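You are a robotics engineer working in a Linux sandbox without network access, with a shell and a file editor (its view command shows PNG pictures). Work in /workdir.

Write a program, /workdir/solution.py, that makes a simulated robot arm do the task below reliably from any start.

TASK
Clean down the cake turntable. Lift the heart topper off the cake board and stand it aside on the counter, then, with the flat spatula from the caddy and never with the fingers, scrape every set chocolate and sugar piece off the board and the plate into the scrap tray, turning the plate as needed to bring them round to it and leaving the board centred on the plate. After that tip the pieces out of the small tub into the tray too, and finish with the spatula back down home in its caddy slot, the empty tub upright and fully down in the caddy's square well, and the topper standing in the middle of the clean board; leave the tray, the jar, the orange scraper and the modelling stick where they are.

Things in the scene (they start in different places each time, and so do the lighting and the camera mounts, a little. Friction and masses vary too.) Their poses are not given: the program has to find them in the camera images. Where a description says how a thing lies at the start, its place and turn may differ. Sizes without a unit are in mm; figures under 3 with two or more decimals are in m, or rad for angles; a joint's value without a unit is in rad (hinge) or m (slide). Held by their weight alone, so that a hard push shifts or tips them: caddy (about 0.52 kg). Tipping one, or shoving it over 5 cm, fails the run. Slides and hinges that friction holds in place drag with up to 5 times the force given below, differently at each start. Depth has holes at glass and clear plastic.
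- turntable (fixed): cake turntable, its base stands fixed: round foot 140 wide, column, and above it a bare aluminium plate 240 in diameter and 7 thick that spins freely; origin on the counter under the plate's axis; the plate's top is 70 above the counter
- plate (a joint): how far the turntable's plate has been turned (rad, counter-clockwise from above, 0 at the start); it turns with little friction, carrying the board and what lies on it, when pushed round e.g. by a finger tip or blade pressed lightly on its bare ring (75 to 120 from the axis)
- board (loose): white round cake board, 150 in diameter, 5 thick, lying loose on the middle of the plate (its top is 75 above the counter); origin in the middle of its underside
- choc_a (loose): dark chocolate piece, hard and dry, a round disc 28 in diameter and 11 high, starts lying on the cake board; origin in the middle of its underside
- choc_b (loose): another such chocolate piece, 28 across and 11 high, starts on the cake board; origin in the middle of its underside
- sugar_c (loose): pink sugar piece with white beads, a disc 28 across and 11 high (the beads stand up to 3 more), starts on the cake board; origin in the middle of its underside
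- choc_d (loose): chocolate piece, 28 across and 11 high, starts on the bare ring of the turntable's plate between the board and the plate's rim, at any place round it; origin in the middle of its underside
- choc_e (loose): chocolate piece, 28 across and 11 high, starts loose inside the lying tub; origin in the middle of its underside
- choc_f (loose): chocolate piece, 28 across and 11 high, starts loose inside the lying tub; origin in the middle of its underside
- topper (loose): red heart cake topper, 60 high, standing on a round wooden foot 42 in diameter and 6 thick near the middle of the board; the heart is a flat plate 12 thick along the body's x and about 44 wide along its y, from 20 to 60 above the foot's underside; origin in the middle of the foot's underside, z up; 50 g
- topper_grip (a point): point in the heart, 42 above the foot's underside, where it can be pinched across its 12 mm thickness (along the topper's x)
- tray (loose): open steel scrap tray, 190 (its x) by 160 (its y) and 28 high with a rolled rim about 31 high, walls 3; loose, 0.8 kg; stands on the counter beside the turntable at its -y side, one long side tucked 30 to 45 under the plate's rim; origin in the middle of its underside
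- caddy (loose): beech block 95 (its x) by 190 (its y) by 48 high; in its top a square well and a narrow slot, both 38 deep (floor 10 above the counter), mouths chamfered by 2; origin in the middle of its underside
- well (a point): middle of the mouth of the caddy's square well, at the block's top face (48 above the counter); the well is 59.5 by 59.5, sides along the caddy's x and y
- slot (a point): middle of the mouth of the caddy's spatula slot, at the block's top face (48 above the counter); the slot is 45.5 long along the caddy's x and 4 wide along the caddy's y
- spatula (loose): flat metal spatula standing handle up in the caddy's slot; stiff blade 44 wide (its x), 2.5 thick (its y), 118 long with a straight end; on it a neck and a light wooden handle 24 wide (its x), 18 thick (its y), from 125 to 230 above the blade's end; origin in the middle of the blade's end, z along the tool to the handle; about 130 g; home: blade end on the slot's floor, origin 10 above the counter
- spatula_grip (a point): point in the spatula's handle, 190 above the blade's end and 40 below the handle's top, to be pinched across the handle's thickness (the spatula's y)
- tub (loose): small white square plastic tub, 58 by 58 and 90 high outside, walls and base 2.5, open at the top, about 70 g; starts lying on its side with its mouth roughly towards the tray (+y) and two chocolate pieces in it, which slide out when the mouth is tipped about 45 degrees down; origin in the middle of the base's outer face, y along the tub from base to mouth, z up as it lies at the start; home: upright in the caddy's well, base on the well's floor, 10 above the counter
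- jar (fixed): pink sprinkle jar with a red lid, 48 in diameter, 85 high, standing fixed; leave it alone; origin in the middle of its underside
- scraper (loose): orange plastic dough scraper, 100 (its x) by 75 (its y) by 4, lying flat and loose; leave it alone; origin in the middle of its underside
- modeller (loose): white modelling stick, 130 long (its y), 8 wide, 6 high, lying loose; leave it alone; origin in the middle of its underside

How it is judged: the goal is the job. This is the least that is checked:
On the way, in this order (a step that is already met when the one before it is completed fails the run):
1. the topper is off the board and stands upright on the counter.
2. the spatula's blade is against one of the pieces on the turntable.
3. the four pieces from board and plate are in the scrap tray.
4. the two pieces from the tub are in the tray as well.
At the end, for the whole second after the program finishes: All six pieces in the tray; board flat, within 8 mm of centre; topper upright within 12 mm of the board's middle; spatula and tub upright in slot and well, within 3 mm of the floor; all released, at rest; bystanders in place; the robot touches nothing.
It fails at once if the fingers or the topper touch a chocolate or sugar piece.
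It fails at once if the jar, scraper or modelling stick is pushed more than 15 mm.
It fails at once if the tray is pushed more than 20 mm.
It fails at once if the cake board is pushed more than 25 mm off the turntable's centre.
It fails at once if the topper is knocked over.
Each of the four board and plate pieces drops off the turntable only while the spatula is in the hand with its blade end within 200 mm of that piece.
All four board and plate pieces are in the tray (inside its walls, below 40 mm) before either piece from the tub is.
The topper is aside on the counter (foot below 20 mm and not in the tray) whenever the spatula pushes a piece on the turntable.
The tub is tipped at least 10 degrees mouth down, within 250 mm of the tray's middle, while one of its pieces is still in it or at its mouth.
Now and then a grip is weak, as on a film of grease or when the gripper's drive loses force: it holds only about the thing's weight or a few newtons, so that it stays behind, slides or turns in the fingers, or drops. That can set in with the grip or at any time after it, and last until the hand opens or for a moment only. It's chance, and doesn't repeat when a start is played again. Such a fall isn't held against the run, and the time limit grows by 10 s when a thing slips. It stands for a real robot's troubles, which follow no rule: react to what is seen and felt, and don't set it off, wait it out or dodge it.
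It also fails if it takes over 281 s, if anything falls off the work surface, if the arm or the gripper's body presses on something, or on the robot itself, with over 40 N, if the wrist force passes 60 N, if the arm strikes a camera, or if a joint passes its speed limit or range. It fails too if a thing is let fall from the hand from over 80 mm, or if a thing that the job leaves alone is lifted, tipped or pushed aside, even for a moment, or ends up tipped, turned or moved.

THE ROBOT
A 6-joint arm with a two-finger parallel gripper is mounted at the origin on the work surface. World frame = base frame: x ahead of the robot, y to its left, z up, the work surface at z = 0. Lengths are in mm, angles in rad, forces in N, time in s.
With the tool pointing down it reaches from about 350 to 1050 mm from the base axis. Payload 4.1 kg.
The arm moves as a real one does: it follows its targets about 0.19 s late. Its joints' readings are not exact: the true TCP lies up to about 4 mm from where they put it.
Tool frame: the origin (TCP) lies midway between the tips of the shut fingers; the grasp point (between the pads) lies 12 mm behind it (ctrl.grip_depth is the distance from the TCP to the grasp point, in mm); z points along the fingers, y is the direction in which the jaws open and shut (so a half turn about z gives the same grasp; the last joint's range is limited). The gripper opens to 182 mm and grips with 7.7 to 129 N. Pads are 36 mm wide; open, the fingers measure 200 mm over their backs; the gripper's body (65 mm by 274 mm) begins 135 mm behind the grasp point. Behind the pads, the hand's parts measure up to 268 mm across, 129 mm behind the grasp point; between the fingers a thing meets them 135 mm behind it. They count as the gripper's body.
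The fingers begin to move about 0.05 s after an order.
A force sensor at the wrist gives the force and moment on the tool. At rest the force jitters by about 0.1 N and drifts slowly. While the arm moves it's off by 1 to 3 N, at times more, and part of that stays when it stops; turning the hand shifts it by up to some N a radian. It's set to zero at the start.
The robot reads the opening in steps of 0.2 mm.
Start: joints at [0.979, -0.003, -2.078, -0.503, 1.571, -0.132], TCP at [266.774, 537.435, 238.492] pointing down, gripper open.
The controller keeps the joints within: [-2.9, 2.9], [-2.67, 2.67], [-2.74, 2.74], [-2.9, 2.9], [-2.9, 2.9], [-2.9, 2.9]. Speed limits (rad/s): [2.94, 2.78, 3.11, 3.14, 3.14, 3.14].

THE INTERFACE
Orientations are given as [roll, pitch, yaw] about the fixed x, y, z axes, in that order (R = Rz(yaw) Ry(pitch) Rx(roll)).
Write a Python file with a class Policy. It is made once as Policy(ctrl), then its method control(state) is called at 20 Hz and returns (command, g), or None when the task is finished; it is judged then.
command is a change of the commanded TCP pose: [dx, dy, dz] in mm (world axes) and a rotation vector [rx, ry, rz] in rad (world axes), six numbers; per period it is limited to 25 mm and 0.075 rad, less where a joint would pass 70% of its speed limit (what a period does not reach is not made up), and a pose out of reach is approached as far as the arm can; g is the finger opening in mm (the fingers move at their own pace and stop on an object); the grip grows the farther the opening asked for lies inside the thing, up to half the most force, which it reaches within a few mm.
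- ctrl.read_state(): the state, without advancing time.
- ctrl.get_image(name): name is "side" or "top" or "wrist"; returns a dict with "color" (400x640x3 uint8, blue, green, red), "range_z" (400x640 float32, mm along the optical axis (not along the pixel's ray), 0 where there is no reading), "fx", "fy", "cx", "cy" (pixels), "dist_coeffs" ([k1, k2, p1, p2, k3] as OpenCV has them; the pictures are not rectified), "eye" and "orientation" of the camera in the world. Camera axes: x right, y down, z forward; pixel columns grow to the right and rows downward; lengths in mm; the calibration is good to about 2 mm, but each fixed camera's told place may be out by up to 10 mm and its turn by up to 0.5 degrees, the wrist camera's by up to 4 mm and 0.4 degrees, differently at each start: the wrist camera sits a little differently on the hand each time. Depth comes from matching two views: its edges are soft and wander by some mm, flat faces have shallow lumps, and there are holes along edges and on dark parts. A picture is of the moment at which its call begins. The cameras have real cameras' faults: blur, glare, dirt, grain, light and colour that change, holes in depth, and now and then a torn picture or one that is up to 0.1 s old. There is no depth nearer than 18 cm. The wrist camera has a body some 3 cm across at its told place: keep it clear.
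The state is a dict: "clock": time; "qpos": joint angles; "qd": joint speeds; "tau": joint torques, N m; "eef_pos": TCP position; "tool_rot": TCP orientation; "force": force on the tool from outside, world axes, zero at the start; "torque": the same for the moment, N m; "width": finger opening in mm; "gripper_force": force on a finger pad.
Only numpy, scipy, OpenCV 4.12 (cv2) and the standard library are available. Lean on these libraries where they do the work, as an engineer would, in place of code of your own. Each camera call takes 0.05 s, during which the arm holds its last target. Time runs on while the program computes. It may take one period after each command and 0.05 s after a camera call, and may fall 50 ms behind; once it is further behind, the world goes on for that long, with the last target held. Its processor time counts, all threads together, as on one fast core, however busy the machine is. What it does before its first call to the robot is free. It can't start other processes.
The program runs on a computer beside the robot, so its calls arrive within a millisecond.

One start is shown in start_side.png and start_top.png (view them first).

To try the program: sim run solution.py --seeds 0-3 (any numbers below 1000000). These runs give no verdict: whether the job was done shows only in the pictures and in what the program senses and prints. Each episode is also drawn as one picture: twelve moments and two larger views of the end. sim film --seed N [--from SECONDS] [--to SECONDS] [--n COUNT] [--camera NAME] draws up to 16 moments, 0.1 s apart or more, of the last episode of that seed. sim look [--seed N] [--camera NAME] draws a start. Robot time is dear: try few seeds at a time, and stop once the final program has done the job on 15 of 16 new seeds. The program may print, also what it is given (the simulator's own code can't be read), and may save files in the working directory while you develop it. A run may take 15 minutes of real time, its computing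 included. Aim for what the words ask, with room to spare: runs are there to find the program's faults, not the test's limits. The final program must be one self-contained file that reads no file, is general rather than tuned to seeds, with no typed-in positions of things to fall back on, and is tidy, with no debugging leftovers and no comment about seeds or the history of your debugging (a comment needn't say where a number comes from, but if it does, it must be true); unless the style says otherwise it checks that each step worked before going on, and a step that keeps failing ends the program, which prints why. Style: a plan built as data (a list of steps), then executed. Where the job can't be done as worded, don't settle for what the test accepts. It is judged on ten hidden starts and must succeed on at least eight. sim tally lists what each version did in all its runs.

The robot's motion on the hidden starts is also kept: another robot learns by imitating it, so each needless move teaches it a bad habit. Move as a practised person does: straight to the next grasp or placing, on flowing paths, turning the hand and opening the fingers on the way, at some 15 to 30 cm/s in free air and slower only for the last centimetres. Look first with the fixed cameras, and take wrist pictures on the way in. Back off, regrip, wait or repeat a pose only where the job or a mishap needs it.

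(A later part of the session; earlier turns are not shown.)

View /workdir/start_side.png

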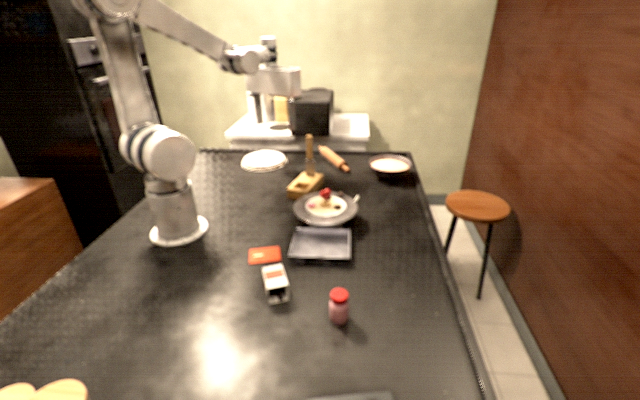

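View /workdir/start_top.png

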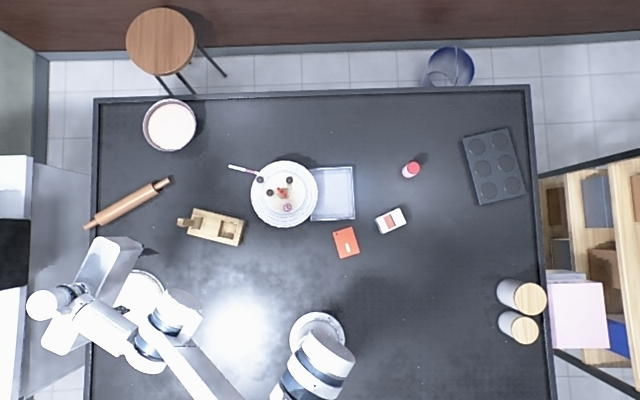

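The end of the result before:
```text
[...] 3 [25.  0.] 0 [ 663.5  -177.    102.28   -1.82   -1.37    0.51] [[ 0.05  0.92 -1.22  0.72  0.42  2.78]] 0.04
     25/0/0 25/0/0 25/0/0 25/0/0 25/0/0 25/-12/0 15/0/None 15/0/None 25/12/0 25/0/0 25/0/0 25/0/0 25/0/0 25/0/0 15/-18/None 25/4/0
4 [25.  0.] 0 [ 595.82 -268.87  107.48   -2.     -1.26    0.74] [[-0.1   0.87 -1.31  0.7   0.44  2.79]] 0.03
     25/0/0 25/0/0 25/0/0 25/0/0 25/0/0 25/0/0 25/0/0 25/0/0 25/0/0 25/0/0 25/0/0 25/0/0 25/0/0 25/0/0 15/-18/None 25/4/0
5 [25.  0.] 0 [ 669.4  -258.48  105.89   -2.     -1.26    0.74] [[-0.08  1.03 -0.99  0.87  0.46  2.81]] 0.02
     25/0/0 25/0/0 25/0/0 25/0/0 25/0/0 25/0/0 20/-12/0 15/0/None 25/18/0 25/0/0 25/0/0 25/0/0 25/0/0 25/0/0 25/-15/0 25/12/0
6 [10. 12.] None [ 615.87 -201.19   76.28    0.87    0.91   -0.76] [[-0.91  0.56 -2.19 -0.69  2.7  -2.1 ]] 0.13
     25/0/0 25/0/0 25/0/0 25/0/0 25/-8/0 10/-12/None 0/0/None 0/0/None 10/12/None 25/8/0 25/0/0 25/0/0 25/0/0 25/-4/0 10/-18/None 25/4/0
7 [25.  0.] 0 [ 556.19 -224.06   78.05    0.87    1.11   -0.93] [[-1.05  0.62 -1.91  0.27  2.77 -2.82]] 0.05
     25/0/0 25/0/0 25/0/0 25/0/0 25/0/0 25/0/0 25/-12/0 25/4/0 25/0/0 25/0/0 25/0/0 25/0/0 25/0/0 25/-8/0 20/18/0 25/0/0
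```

```bash
cd /workdir; time sim run dev/devsol.py --seeds 1
```

```text
seed 1: ran (25.32 s, 0.07 s of it while the program computed)
  peaks (forces smoothed over 0.04 s; joint_speed as a share of its limit): {'wrist_N': 30.38, 'joint_speed': 0.46}
  printed:
    0.0 s: look round
    0.4 s: lift the topper
    5.1 s: stand the topper aside
    8.5 s: take the spatula
    12.5 s: bring the spatula to the plate
    14.6 s: turn the plate
    touch 1.4107740407299332 -2.1552987051817234
    19.2 s: scrape the pieces into the tray
    pieces [[-35.0, 34.0], [50.0, 16.0], [-16.0, -43.0], [-46.0, -84.0]] 9.761791342647491 [0.43 0.69]
    21.8 s: could not scrape the pieces into the tray: the hand has run into something
    21.8 s: turn the plate
    21.8 s: scrape the pieces into the tray
    pieces [[-35.0, 34.0], [50.0, 16.0], [-16.0, -43.0], [-46.0, -84.0]] 9.761791342647491 [0.43 0.69]
    22.1 s: could not scrape the pieces into the tray: the hand has run into something
    22.1 s: turn the plate
    22.1 s: scrape the pieces into the tray
    pieces [[-35.0, 34.0], [50.0, 16.0], [-16.0, -43.0], [-46.0, -84.0]] 9.761791342647491 [0.43 0.69]
    23.9 s: could not scrape the pieces into the tray: the hand has run into something
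    Giving up.
    LOG 221072_4347
seed 1 drawn, picture: /workdir/pics/film_10_1.png
1 run

real	0m51.372s
user	0m0.050s
sys	0m0.038s
```

```bash
cd /workdir/dev; cat > lg.py <<'E'
import sys,pickle,glob,os,numpy as np
np.set_printoptions(suppress=True,precision=2,linewidth=190,floatmode='fixed')
f=sorted(glob.glob('../data/run_%s*'%(sys.argv[1] if sys.argv[1]!='-' else '')),key=os.path.getmtime)[-1]
log,ims,off=pickle.load(open(f,'rb'));a,b=map(float,sys.argv[2:4]);n=int(sys.argv[4]) if len(sys.argv)>4 else 1
print(off,[(round(l[0]['clock'],1),round(l[3],2)) for l in log if l[3]>.06])
for st,t,g,cpu,h in [l for l in log if a<=l[0]['clock']<=b][::n]:print('%.2f'%st['clock'],t[:4],st['eef_pos']-t[:3],st['force'],st['torque'],'%.1f %.1f'%(st['width'],st['gripper_force']))
E
python3 lg.py - 15.3 22.2 1
```

View /workdir/pics/film_10_1.png

```text
[1.50 2.81 0.00] [(0.0, 0.89), (0.4, 0.07), (5.1, 0.08), (8.5, 0.06), (10.8, 0.13), (14.6, 0.12), (19.2, 0.11)]
15.32 [624.91  25.73 274.46  -0.26] [-6.66  9.57 12.47] [-5.91  0.23 -2.02] [-0.09 -0.03 -0.04] 17.8 64.4
15.37 [624.91  25.73 271.60  -0.26] [-4.00  5.93 13.35] [-5.99 -1.10 -1.27] [-0.10  0.03 -0.05] 17.8 64.4
15.42 [624.91  25.73 268.73  -0.26] [-1.68  3.40 14.42] [-5.98 -0.56 -1.00] [-0.08  0.04 -0.05] 17.8 64.4
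15.47 [624.91  25.73 265.87  -0.26] [ 0.75  1.80 16.21] [-6.93 -0.55 -2.00] [-0.06  0.05 -0.06] 17.8 64.4
15.52 [624.91  25.73 263.01  -0.26] [ 3.06  0.88 18.40] [-6.26  0.49 -0.19] [-0.04 -0.02 -0.06] 17.8 64.4
15.57 [624.91  25.73 260.14  -0.26] [ 4.10  0.48 19.36] [-6.30  0.41 -0.59] [-0.01 -0.03 -0.04] 17.8 64.5
15.62 [624.91  25.73 257.49  -0.26] [ 3.80  0.43 18.66] [-6.97  0.19 -1.02] [-0.00  0.03 -0.05] 17.8 64.4
15.67 [624.91  25.73 256.12  -0.26] [ 2.90  0.51 16.02] [-7.11  0.84 -1.82] [ 0.02  0.05 -0.05] 17.8 64.4
15.72 [624.91  25.73 255.52  -0.26] [ 1.96  0.57 12.51] [-6.98  0.81 -2.16] [ 0.01  0.07 -0.05] 17.8 64.4
15.77 [624.91  25.73 254.92  -0.26] [1.22 0.64 9.39] [-6.67  1.27 -3.16] [ 0.02  0.08 -0.05] 17.8 64.4
15.82 [624.91  25.73 254.32  -0.26] [0.67 0.67 6.92] [-6.92  0.57 -2.96] [ 0.01  0.07 -0.04] 17.8 64.5
15.87 [624.91  25.73 253.72  -0.26] [0.35 0.71 5.25] [-7.23 -0.03 -1.89] [ 0.01  0.08 -0.05] 17.8 64.5
15.92 [624.91  25.73 253.12  -0.26] [0.27 0.73 4.38] [-6.65  0.70 -2.09] [ 0.01  0.06 -0.05] 17.8 64.4
15.97 [624.91  25.73 252.52  -0.26] [0.36 0.72 4.11] [-6.92  0.27 -1.27] [ 0.01  0.06 -0.05] 17.8 64.4
16.02 [624.91  25.73 251.92  -0.26] [0.50 0.69 4.08] [-6.90  0.25 -1.12] [ 0.01  0.06 -0.06] 17.8 64.5
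16.07 [624.91  25.73 251.32  -0.26] [0.57 0.69 4.13] [-7.12  0.10 -1.47] [ 0.00  0.05 -0.04] 17.8 64.4
16.12 [624.91  25.73 250.72  -0.26] [0.61 0.68 4.16] [-6.89 -0.04 -1.43] [-0.00  0.06 -0.05] 17.8 64.4
16.17 [624.91  25.73 250.12  -0.26] [0.55 0.71 4.07] [-6.86  0.68 -1.09] [ 0.01  0.05 -0.05] 17.8 64.5
16.22 [624.91  25.73 249.52  -0.26] [0.50 0.70 3.97] [-7.05  0.24 -1.27] [ 0.00  0.06 -0.05] 17.8 64.5
16.27 [624.91  25.73 248.92  -0.26] [0.44 0.70 3.85] [-6.82  1.00 -1.42] [ 0.00  0.06 -0.05] 17.8 64.4
16.32 [624.91  25.73 248.32  -0.26] [0.39 0.72 3.76] [-6.41  0.85 -1.23] [ 0.01  0.06 -0.05] 17.8 64.4
16.37 [624.91  25.73 247.72  -0.26] [0.37 0.70 3.67] [-6.82  0.25 -1.39] [ 0.00  0.05 -0.07] 17.8 64.4
16.42 [624.91  25.73 247.12  -0.26] [0.35 0.72 3.64] [-6.75  0.29 -1.36] [ 0.01  0.05 -0.06] 17.8 64.4
16.47 [625.62  26.42 250.54  -0.26] [0.00 0.00 0.00] [-7.63  0.48  6.35] [ 0.04  0.62 -0.05] 17.8 64.5
16.52 [624.50  25.83 250.58  -0.26] [ 1.51  0.53 -0.06] [-9.32  0.31 10.02] [ 0.03  1.16 -0.10] 17.8 64.5
16.57 [623.28  26.15 250.64  -0.24] [ 2.94  0.20 -0.09] [-8.73  0.25 11.00] [-0.03  1.04 -0.09] 17.8 64.5
16.62 [621.24  26.63 250.70  -0.22] [ 4.98 -0.28 -0.18] [-8.66  0.44 10.98] [-0.04  1.04 -0.08] 17.8 64.5
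16.67 [618.36  27.24 250.76  -0.19] [ 7.84 -0.89 -0.24] [-8.67  0.12 10.89] [-0.03  0.97 -0.08] 17.8 64.5
16.72 [614.65  27.90 250.82  -0.15] [11.56 -1.53 -0.28] [-8.41  0.38 10.75] [ 0.01  0.82 -0.09] 17.8 64.5
16.77 [610.52  28.45 250.93  -0.11] [15.42 -2.05 -0.43] [-5.96  0.14 14.85] [ 0.07  0.22 -0.11] 17.8 64.5
16.82 [606.38  28.83 251.00  -0.07] [18.42 -2.34 -0.43] [-3.64  0.93 12.29] [ 0.15 -0.91 -0.10] 17.8 64.4
16.87 [602.22  29.03 251.05  -0.03] [20.40 -2.32 -0.50] [-3.32  1.53 10.44] [ 0.63 -0.79 -0.07] 17.8 64.5
16.92 [598.06  29.05 251.13   0.02] [21.54 -1.99 -0.57] [-3.17  1.48 12.60] [ 0.96 -0.69 -0.08] 17.8 64.5
16.97 [593.90  28.90 251.20   0.06] [22.18 -1.23 -0.59] [-4.27  0.76 11.62] [ 0.95 -0.71 -0.07] 17.8 64.5
17.02 [589.75  28.58 251.24   0.10] [22.46 -0.48 -0.60] [-3.61  1.95  9.38] [ 1.08 -0.61 -0.08] 17.8 64.5
17.07 [585.62  28.07 251.26   0.14] [22.59  0.45 -0.60] [-4.91  2.33  7.35] [ 1.12 -0.58 -0.07] 17.8 64.5
17.12 [581.52  27.39 251.26   0.18] [22.61  1.50 -0.55] [-3.92  2.05  6.44] [ 1.08 -0.54 -0.06] 17.8 64.5
17.17 [577.44  26.54 251.26   0.23] [22.58  2.67 -0.53] [-3.13  2.49  5.84] [ 0.87 -0.51 -0.06] 17.8 64.5
17.22 [573.41  25.52 251.24   0.27] [22.53  3.66 -0.46] [-3.65  2.02  3.86] [ 0.99 -0.49 -0.07] 17.8 64.5
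17.27 [569.42  24.32 251.20   0.31] [22.48  4.39 -0.40] [-3.89  0.01  3.35] [ 0.85 -0.41 -0.05] 17.8 64.5
17.32 [565.49  22.96 251.16   0.35] [22.40  5.09 -0.33] [-2.40  0.48  1.96] [ 0.76 -0.60 -0.05] 17.8 64.5
17.37 [561.62  21.43 251.10   0.40] [22.32  5.75 -0.22] [-2.99 -0.11  1.00] [ 0.52 -0.56 -0.03] 17.8 64.5
17.42 [557.82  19.74 251.03   0.44] [22.25  6.43 -0.05] [-3.12 -0.52  0.33] [ 0.20 -0.34 -0.02] 17.8 64.4
17.47 [554.09  17.89 250.99   0.48] [22.04  7.19 -0.02] [-1.37 -0.13  2.60] [ 0.31 -0.64 -0.03] 17.8 64.4
17.52 [550.45  15.88 250.94   0.52] [21.73  7.92  0.04] [-1.91  0.34  2.50] [ 0.42 -0.73 -0.01] 17.8 64.4
17.57 [546.89  13.72 250.89   0.57] [21.39  8.63  0.11] [-1.82  1.25  1.82] [ 0.58 -0.74 -0.01] 17.8 64.4
17.62 [543.43  11.41 250.84   0.61] [21.01  9.37  0.17] [-2.21  0.96  1.14] [ 0.29 -0.38 -0.00] 17.8 64.4
17.67 [540.07   8.95 250.79   0.65] [20.63 10.06  0.24] [-2.06 -1.01  2.40] [ 0.11 -0.35 -0.00] 17.8 64.4
17.72 [536.81   6.36 250.76   0.69] [20.19 10.76  0.26] [-1.55  0.72  3.15] [ 0.34 -0.47 -0.01] 17.8 64.4
17.77 [533.67   3.63 250.73   0.74] [19.76 11.43  0.32] [-2.64  0.29  3.77] [ 0.62 -0.68 -0.00] 17.8 64.4
17.82 [530.65   0.77 250.69   0.78] [19.27 12.09  0.36] [-0.74  0.98  2.50] [ 0.77 -0.76 -0.01] 17.8 64.4
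17.87 [527.76  -2.22 250.67   0.82] [18.76 12.72  0.41] [0.50 1.01 4.29] [ 0.83 -0.73 -0.00] 17.8 64.4
17.92 [524.99  -5.33 250.64   0.86] [18.23 13.31  0.45] [0.02 1.41 3.66] [ 0.83 -0.66 -0.01] 17.8 64.4
17.97 [522.60  -8.24 250.61   0.90] [17.40 13.56  0.47] [-0.11  1.22  3.60] [ 0.75 -0.50 -0.01] 17.8 64.4
18.02 [520.81 -10.58 250.59   0.93] [16.11 13.17  0.51] [-0.63  2.30  4.24] [ 1.01 -0.45  0.00] 17.8 64.4
18.07 [519.58 -12.28 250.59   0.95] [14.34 11.95  0.49] [-0.57  2.31  5.53] [ 0.82  0.02 -0.01] 17.8 64.5
18.12 [518.86 -13.31 250.59   0.97] [12.26 10.12  0.47] [-0.62  1.39  5.98] [ 0.97  0.18 -0.02] 17.8 64.5
18.17 [518.62 -13.66 250.57   0.97] [10.06  7.72  0.54] [-2.09  1.49  5.10] [ 0.90  0.20 -0.00] 17.8 64.5
18.22 [518.62 -13.66 250.57   0.97] [8.00 5.25 0.53] [-1.15  1.04  5.62] [ 0.82  0.22 -0.01] 17.8 64.5
18.27 [518.62 -13.66 250.56   0.97] [6.43 3.27 0.55] [-0.80  1.52  5.04] [ 0.82  0.20 -0.01] 17.8 64.5
18.32 [518.62 -13.66 250.54   0.97] [5.32 1.83 0.54] [-0.71  1.51  4.54] [0.78 0.21 0.00] 17.8 64.5
18.37 [518.62 -13.66 250.54   0.97] [4.58 0.92 0.56] [-0.65  1.42  6.06] [ 0.80  0.10 -0.00] 17.8 64.5
18.42 [518.62 -13.66 250.53   0.97] [4.09 0.37 0.58] [-0.66  1.30  4.81] [0.73 0.04 0.01] 17.8 64.5
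18.47 [518.62 -13.66 250.53   0.97] [3.85 0.08 0.61] [-0.42  1.48  5.90] [ 0.80 -0.09  0.01] 17.8 64.5
18.52 [518.62 -13.66 251.21   0.97] [ 3.64 -0.06 -0.10] [-0.33  1.51  5.10] [ 0.66 -0.14 -0.00] 17.8 64.4
18.57 [518.62 -13.66 253.21   0.97] [ 3.53 -0.13 -2.11] [-0.06  1.37  5.40] [ 0.72 -0.27  0.01] 17.8 64.4
18.62 [518.62 -13.66 255.84   0.97] [ 3.34 -0.14 -4.73] [0.70 1.30 4.64] [ 0.55 -0.44  0.01] 17.8 64.5
18.67 [518.62 -13.66 257.84   0.97] [ 3.01 -0.13 -6.71] [2.49 0.55 5.64] [ 0.38 -1.09  0.02] 17.8 64.5
18.72 [518.62 -13.66 258.53   0.97] [ 2.16 -0.01 -7.41] [ 2.74 -0.54  5.25] [-0.04 -1.20  0.01] 17.8 64.5
18.77 [518.62 -13.66 258.53   0.97] [ 0.95  0.17 -7.45] [ 1.64 -0.04  4.93] [-0.13 -0.95  0.01] 17.8 64.5
18.82 [518.62 -13.66 258.53   0.97] [-0.46  0.38 -7.46] [ 1.59 -0.75  4.75] [-0.18 -0.92  0.02] 17.8 64.5
18.87 [518.62 -13.66 258.53   0.97] [-1.89  0.64 -7.43] [ 0.71 -0.54  2.97] [-0.13 -0.55  0.02] 17.8 64.5
18.92 [518.62 -13.66 258.53   0.97] [-3.11  0.90 -7.24] [-0.98 -0.52 -1.93] [ 0.00  0.09 -0.01] 17.8 64.4
18.97 [518.62 -13.66 258.53   0.97] [-3.21  0.89 -6.24] [-0.80 -0.36 -1.92] [-0.01  0.07  0.01] 17.8 64.5
19.02 [518.62 -13.66 258.53   0.97] [-2.57  0.78 -4.75] [-0.76 -0.41 -1.39] [-0.01  0.02 -0.01] 17.8 64.4
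19.07 [518.62 -13.66 258.53   0.97] [-1.77  0.62 -3.25] [-0.77 -0.76 -1.63] [-0.02  0.00 -0.01] 17.8 64.5
19.12 [518.62 -13.66 258.53   0.97] [-1.11  0.49 -2.05] [-0.64 -0.59 -1.53] [-0.02  0.00 -0.00] 17.8 64.4
19.17 [518.62 -13.66 258.53   0.97] [-0.67  0.43 -1.21] [-0.86 -0.80 -1.00] [-0.01  0.00  0.00] 17.8 64.4
19.22 [518.62 -13.66 259.38   0.97] [-0.42  0.38 -1.55] [-0.40 -0.39 -1.09] [-0.02  0.02  0.01] 17.8 64.4
19.32 [518.62 -13.66 261.94   0.97] [-0.16  0.33 -3.53] [-0.08 -0.36 -1.48] [-0.01  0.01  0.00] 17.8 64.4
19.37 [518.62 -13.66 266.21   0.97] [-0.13  0.34 -7.62] [-0.10 -0.43 -1.63] [-0.02  0.01 -0.01] 17.8 64.4
19.42 [518.62 -13.66 272.16   0.97] [ -0.22   0.37 -13.24] [-0.16 -0.35 -1.96] [-0.02  0.01 -0.01] 17.8 64.4
19.47 [518.70 -14.05 278.15   0.97] [ -0.57   0.78 -18.39] [-0.57 -0.68 -2.28] [-0.01  0.01 -0.00] 17.8 64.5
19.52 [518.94 -15.22 282.40   0.96] [ -1.08   2.01 -20.74] [-0.70 -0.01 -2.61] [-0.00  0.02  0.00] 17.8 64.4
19.57 [519.34 -17.12 285.33   0.94] [ -1.54   3.90 -20.30] [-0.61 -0.32 -3.00] [-0.01  0.04 -0.01] 17.8 64.5
19.62 [519.92 -19.92 287.10   0.92] [ -1.74   6.65 -17.26] [-1.51 -0.20 -1.73] [-0.00  0.04  0.01] 17.8 64.5
19.67 [520.74 -23.86 287.54   0.89] [ -1.74  10.38 -12.22] [-2.01  0.49 -1.00] [0.14 0.04 0.03] 17.8 64.4
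19.72 [521.78 -28.85 287.54   0.86] [-1.84 14.44 -7.03] [-1.27  0.04 -0.40] [0.06 0.02 0.00] 17.8 64.4
19.77 [523.03 -34.87 287.54   0.81] [-2.30 18.74 -3.00] [ 0.14 -0.44 -0.41] [0.07 0.02 0.01] 17.8 64.4
19.82 [524.49 -41.91 287.54   0.75] [-3.09 23.24 -0.40] [ 0.12 -0.28 -0.44] [0.06 0.03 0.00] 17.8 64.4
19.87 [526.17 -49.96 287.54   0.69] [-4.22 27.89  1.22] [-0.51  0.01 -1.37] [0.09 0.04 0.00] 17.8 64.4
19.92 [527.90 -58.31 287.54   0.63] [-5.27 31.96  2.85] [-1.42 -0.24 -1.05] [ 0.07  0.08 -0.01] 17.8 64.4
19.97 [529.64 -66.66 287.54   0.57] [-5.95 35.05  4.32] [-1.39  0.55 -0.69] [0.09 0.08 0.01] 17.8 64.4
20.02 [531.38 -75.01 287.54   0.50] [-6.43 37.25  5.25] [-2.31  0.08 -1.59] [0.07 0.05 0.01] 17.8 64.4
20.07 [533.11 -83.36 287.54   0.44] [-6.95 38.67  5.46] [-3.38 -0.80 -0.42] [0.04 0.06 0.01] 17.8 64.4
20.12 [534.85 -91.71 287.54   0.37] [-7.44 39.53  5.32] [-3.25  0.28 -1.24] [0.03 0.05 0.00] 17.8 64.4
20.17 [ 536.59 -100.06  287.54    0.31] [-7.97 40.12  4.94] [-2.57 -0.23 -0.32] [ 0.03  0.05 -0.00] 17.8 64.4
20.22 [ 538.20 -107.84  287.54    0.25] [-8.36 39.90  4.53] [-3.54  0.73 -0.90] [ 0.00  0.06 -0.01] 17.8 64.4
20.27 [ 539.61 -114.60  287.54    0.20] [-8.55 38.64  4.11] [-1.24  0.61 -1.58] [-0.01  0.05 -0.02] 17.8 64.4
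20.32 [ 540.80 -120.32  287.54    0.15] [-8.49 36.27  3.76] [-3.64 -1.48 -1.85] [-0.02  0.05 -0.02] 17.8 64.4
20.37 [ 541.78 -125.02  287.54    0.12] [-8.27 33.06  3.40] [-3.35 -1.71 -0.75] [-0.03  0.04 -0.02] 17.8 64.4
20.42 [ 542.54 -128.67  287.33    0.09] [-7.54 29.08  3.47] [-3.50 -0.52 -2.44] [-0.05  0.06 -0.02] 17.8 64.4
20.47 [ 543.07 -131.26  285.98    0.07] [-6.53 24.58  4.88] [-3.27 -1.57 -2.69] [-0.07  0.01 -0.02] 17.8 64.4
20.52 [ 543.43 -132.97  283.38    0.06] [-5.59 20.04  7.50] [-4.05 -0.97 -0.37] [-0.09  0.02 -0.01] 17.8 64.4
20.57 [ 543.64 -133.97  279.57    0.05] [-4.66 15.67 11.20] [-4.74 -1.96 -1.35] [-0.09  0.03 -0.03] 17.8 64.4
20.62 [ 543.68 -134.20  276.36    0.05] [-3.64 11.45 14.09] [-5.50 -2.14 -1.90] [-0.09  0.03 -0.03] 17.8 64.4
20.67 [ 543.69 -134.22  273.39    0.05] [-2.74  7.96 16.10] [-5.40 -1.27 -0.42] [-0.08  0.04 -0.03] 17.8 64.4
20.72 [ 543.69 -134.22  270.43    0.05] [-1.62  5.19 17.93] [-5.40 -1.11 -1.35] [-0.03  0.13 -0.02] 17.8 64.5
20.77 [ 543.69 -134.22  267.47    0.05] [ 0.49  2.80 20.33] [-5.51 -1.10 -1.62] [-0.04  0.08 -0.03] 17.8 64.4
20.82 [ 543.69 -134.22  264.51    0.05] [ 2.79  0.96 22.50] [-4.75 -1.28 -0.19] [-0.06 -0.01 -0.03] 17.8 64.4
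20.87 [ 543.69 -134.22  261.54    0.05] [ 3.82  0.04 22.85] [-5.05 -1.71 -0.59] [-0.06 -0.02 -0.02] 17.8 64.5
20.92 [ 543.69 -134.22  258.63    0.05] [ 3.50 -0.05 21.38] [-5.68 -1.62 -1.35] [-0.02  0.04 -0.03] 17.8 64.5
20.97 [ 543.70 -134.50  257.08    0.05] [ 2.58  0.48 17.92] [-5.37 -0.96 -1.64] [-0.01  0.06 -0.03] 17.8 64.5
21.02 [ 543.81 -136.68  257.08    0.05] [ 1.58  2.98 13.09] [-5.10 -0.45 -1.49] [-0.00  0.07 -0.03] 17.8 64.4
21.07 [ 543.91 -138.90  257.08    0.05] [0.82 5.42 8.90] [-5.48 -0.89 -1.65] [ 0.01  0.06 -0.03] 17.8 64.5
21.12 [ 544.02 -141.11  256.99    0.05] [0.21 7.61 5.60] [-5.44  0.32 -2.26] [ 0.06  0.05 -0.04] 17.8 64.5
21.17 [ 544.12 -143.19  256.26    0.05] [-0.16  9.13  4.00] [-5.09 -0.04 -2.89] [ 0.06  0.07 -0.03] 17.8 64.4
21.22 [ 544.20 -145.03  255.02    0.05] [-0.23  9.71  3.99] [-5.67 -0.19 -2.22] [ 0.05  0.07 -0.03] 17.8 64.5
21.27 [ 544.29 -146.83  253.73    0.05] [-0.06  9.74  4.78] [-5.20  0.45 -1.69] [ 0.02  0.05 -0.02] 17.8 64.5
21.32 [ 544.38 -148.81  252.55    0.05] [0.04 9.73 5.47] [-5.63 -0.51 -1.28] [ 0.01  0.05 -0.03] 17.8 64.5
21.37 [ 544.51 -151.50  252.08    0.05] [ 0.12 10.35  5.37] [-5.42 -0.74 -1.21] [ 0.00  0.06 -0.03] 17.8 64.4
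21.42 [ 544.65 -154.46  252.08    0.05] [ 0.27 11.21  4.72] [-5.31 -0.20 -0.78] [ 0.06  0.08 -0.02] 17.8 64.5
21.47 [ 544.79 -157.42  252.08    0.05] [ 0.39 12.07  3.92] [-5.31 -0.33 -1.05] [ 0.06  0.03 -0.02] 17.8 64.4
21.52 [ 544.93 -160.38  252.08    0.05] [ 0.30 12.87  2.94] [-5.35  0.11 -1.63] [ 0.05  0.04 -0.02] 17.8 64.4
21.57 [ 545.07 -163.34  252.08    0.05] [-0.05 13.53  1.85] [-5.22 -0.78 -1.18] [ 0.04  0.03 -0.03] 17.8 64.4
21.62 [ 545.21 -166.30  252.08    0.05] [-0.61 14.12  0.72] [-5.74 -0.70 -1.53] [ 0.05  0.04 -0.02] 17.8 64.4
21.67 [ 545.35 -169.26  252.08    0.05] [-1.32 14.58 -0.46] [-5.18 -0.26 -0.93] [ 0.04  0.03 -0.02] 17.8 64.4
21.72 [ 543.66 -157.19  250.77    0.05] [0.00 0.00 0.00] [-4.27  2.07 12.06] [ 1.36 -0.07 -0.04] 17.8 64.5
21.77 [ 543.66 -157.19  251.64    0.05] [ 0.26 -2.74 -1.03] [-3.71  5.73 22.46] [ 2.85 -0.24 -0.02] 17.8 64.8
21.82 [ 543.66 -157.19  254.23    0.05] [ 0.32 -4.75 -3.63] [-3.42  2.29 19.50] [ 1.87 -0.49 -0.04] 17.8 64.7
21.87 [ 543.66 -157.19  258.56    0.05] [ 0.34 -4.83 -7.93] [-4.11  3.77 17.43] [ 2.09 -0.38 -0.04] 17.8 64.7
21.92 [ 543.66 -157.19  264.63    0.05] [  0.34  -4.84 -13.99] [-3.93  4.13 17.34] [ 2.09 -0.41 -0.04] 17.8 64.7
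21.97 [ 543.66 -157.19  271.93    0.05] [  0.23  -4.82 -21.24] [-4.37  3.12  9.29] [ 1.51 -0.27 -0.05] 17.8 64.6
22.02 [ 543.04 -161.73  250.82    0.05] [0.00 0.00 0.00] [-3.46 -0.48  2.16] [-0.13 -0.75 -0.02] 17.8 64.5
22.07 [ 543.04 -161.73  251.66    0.05] [-2.26  0.99 -0.44] [-4.81 -0.21 -3.59] [ 0.04  0.19 -0.02] 17.8 64.5
22.12 [ 543.04 -161.73  254.17    0.05] [-2.49  1.11 -0.29] [-5.59  0.47 -1.20] [ 0.04  0.18 -0.03] 17.8 64.5
22.17 [ 543.04 -161.73  258.35    0.05] [-1.98  0.86 -3.36] [-4.74 -0.29 -1.04] [-0.02 -0.02 -0.03] 17.8 64.5
```

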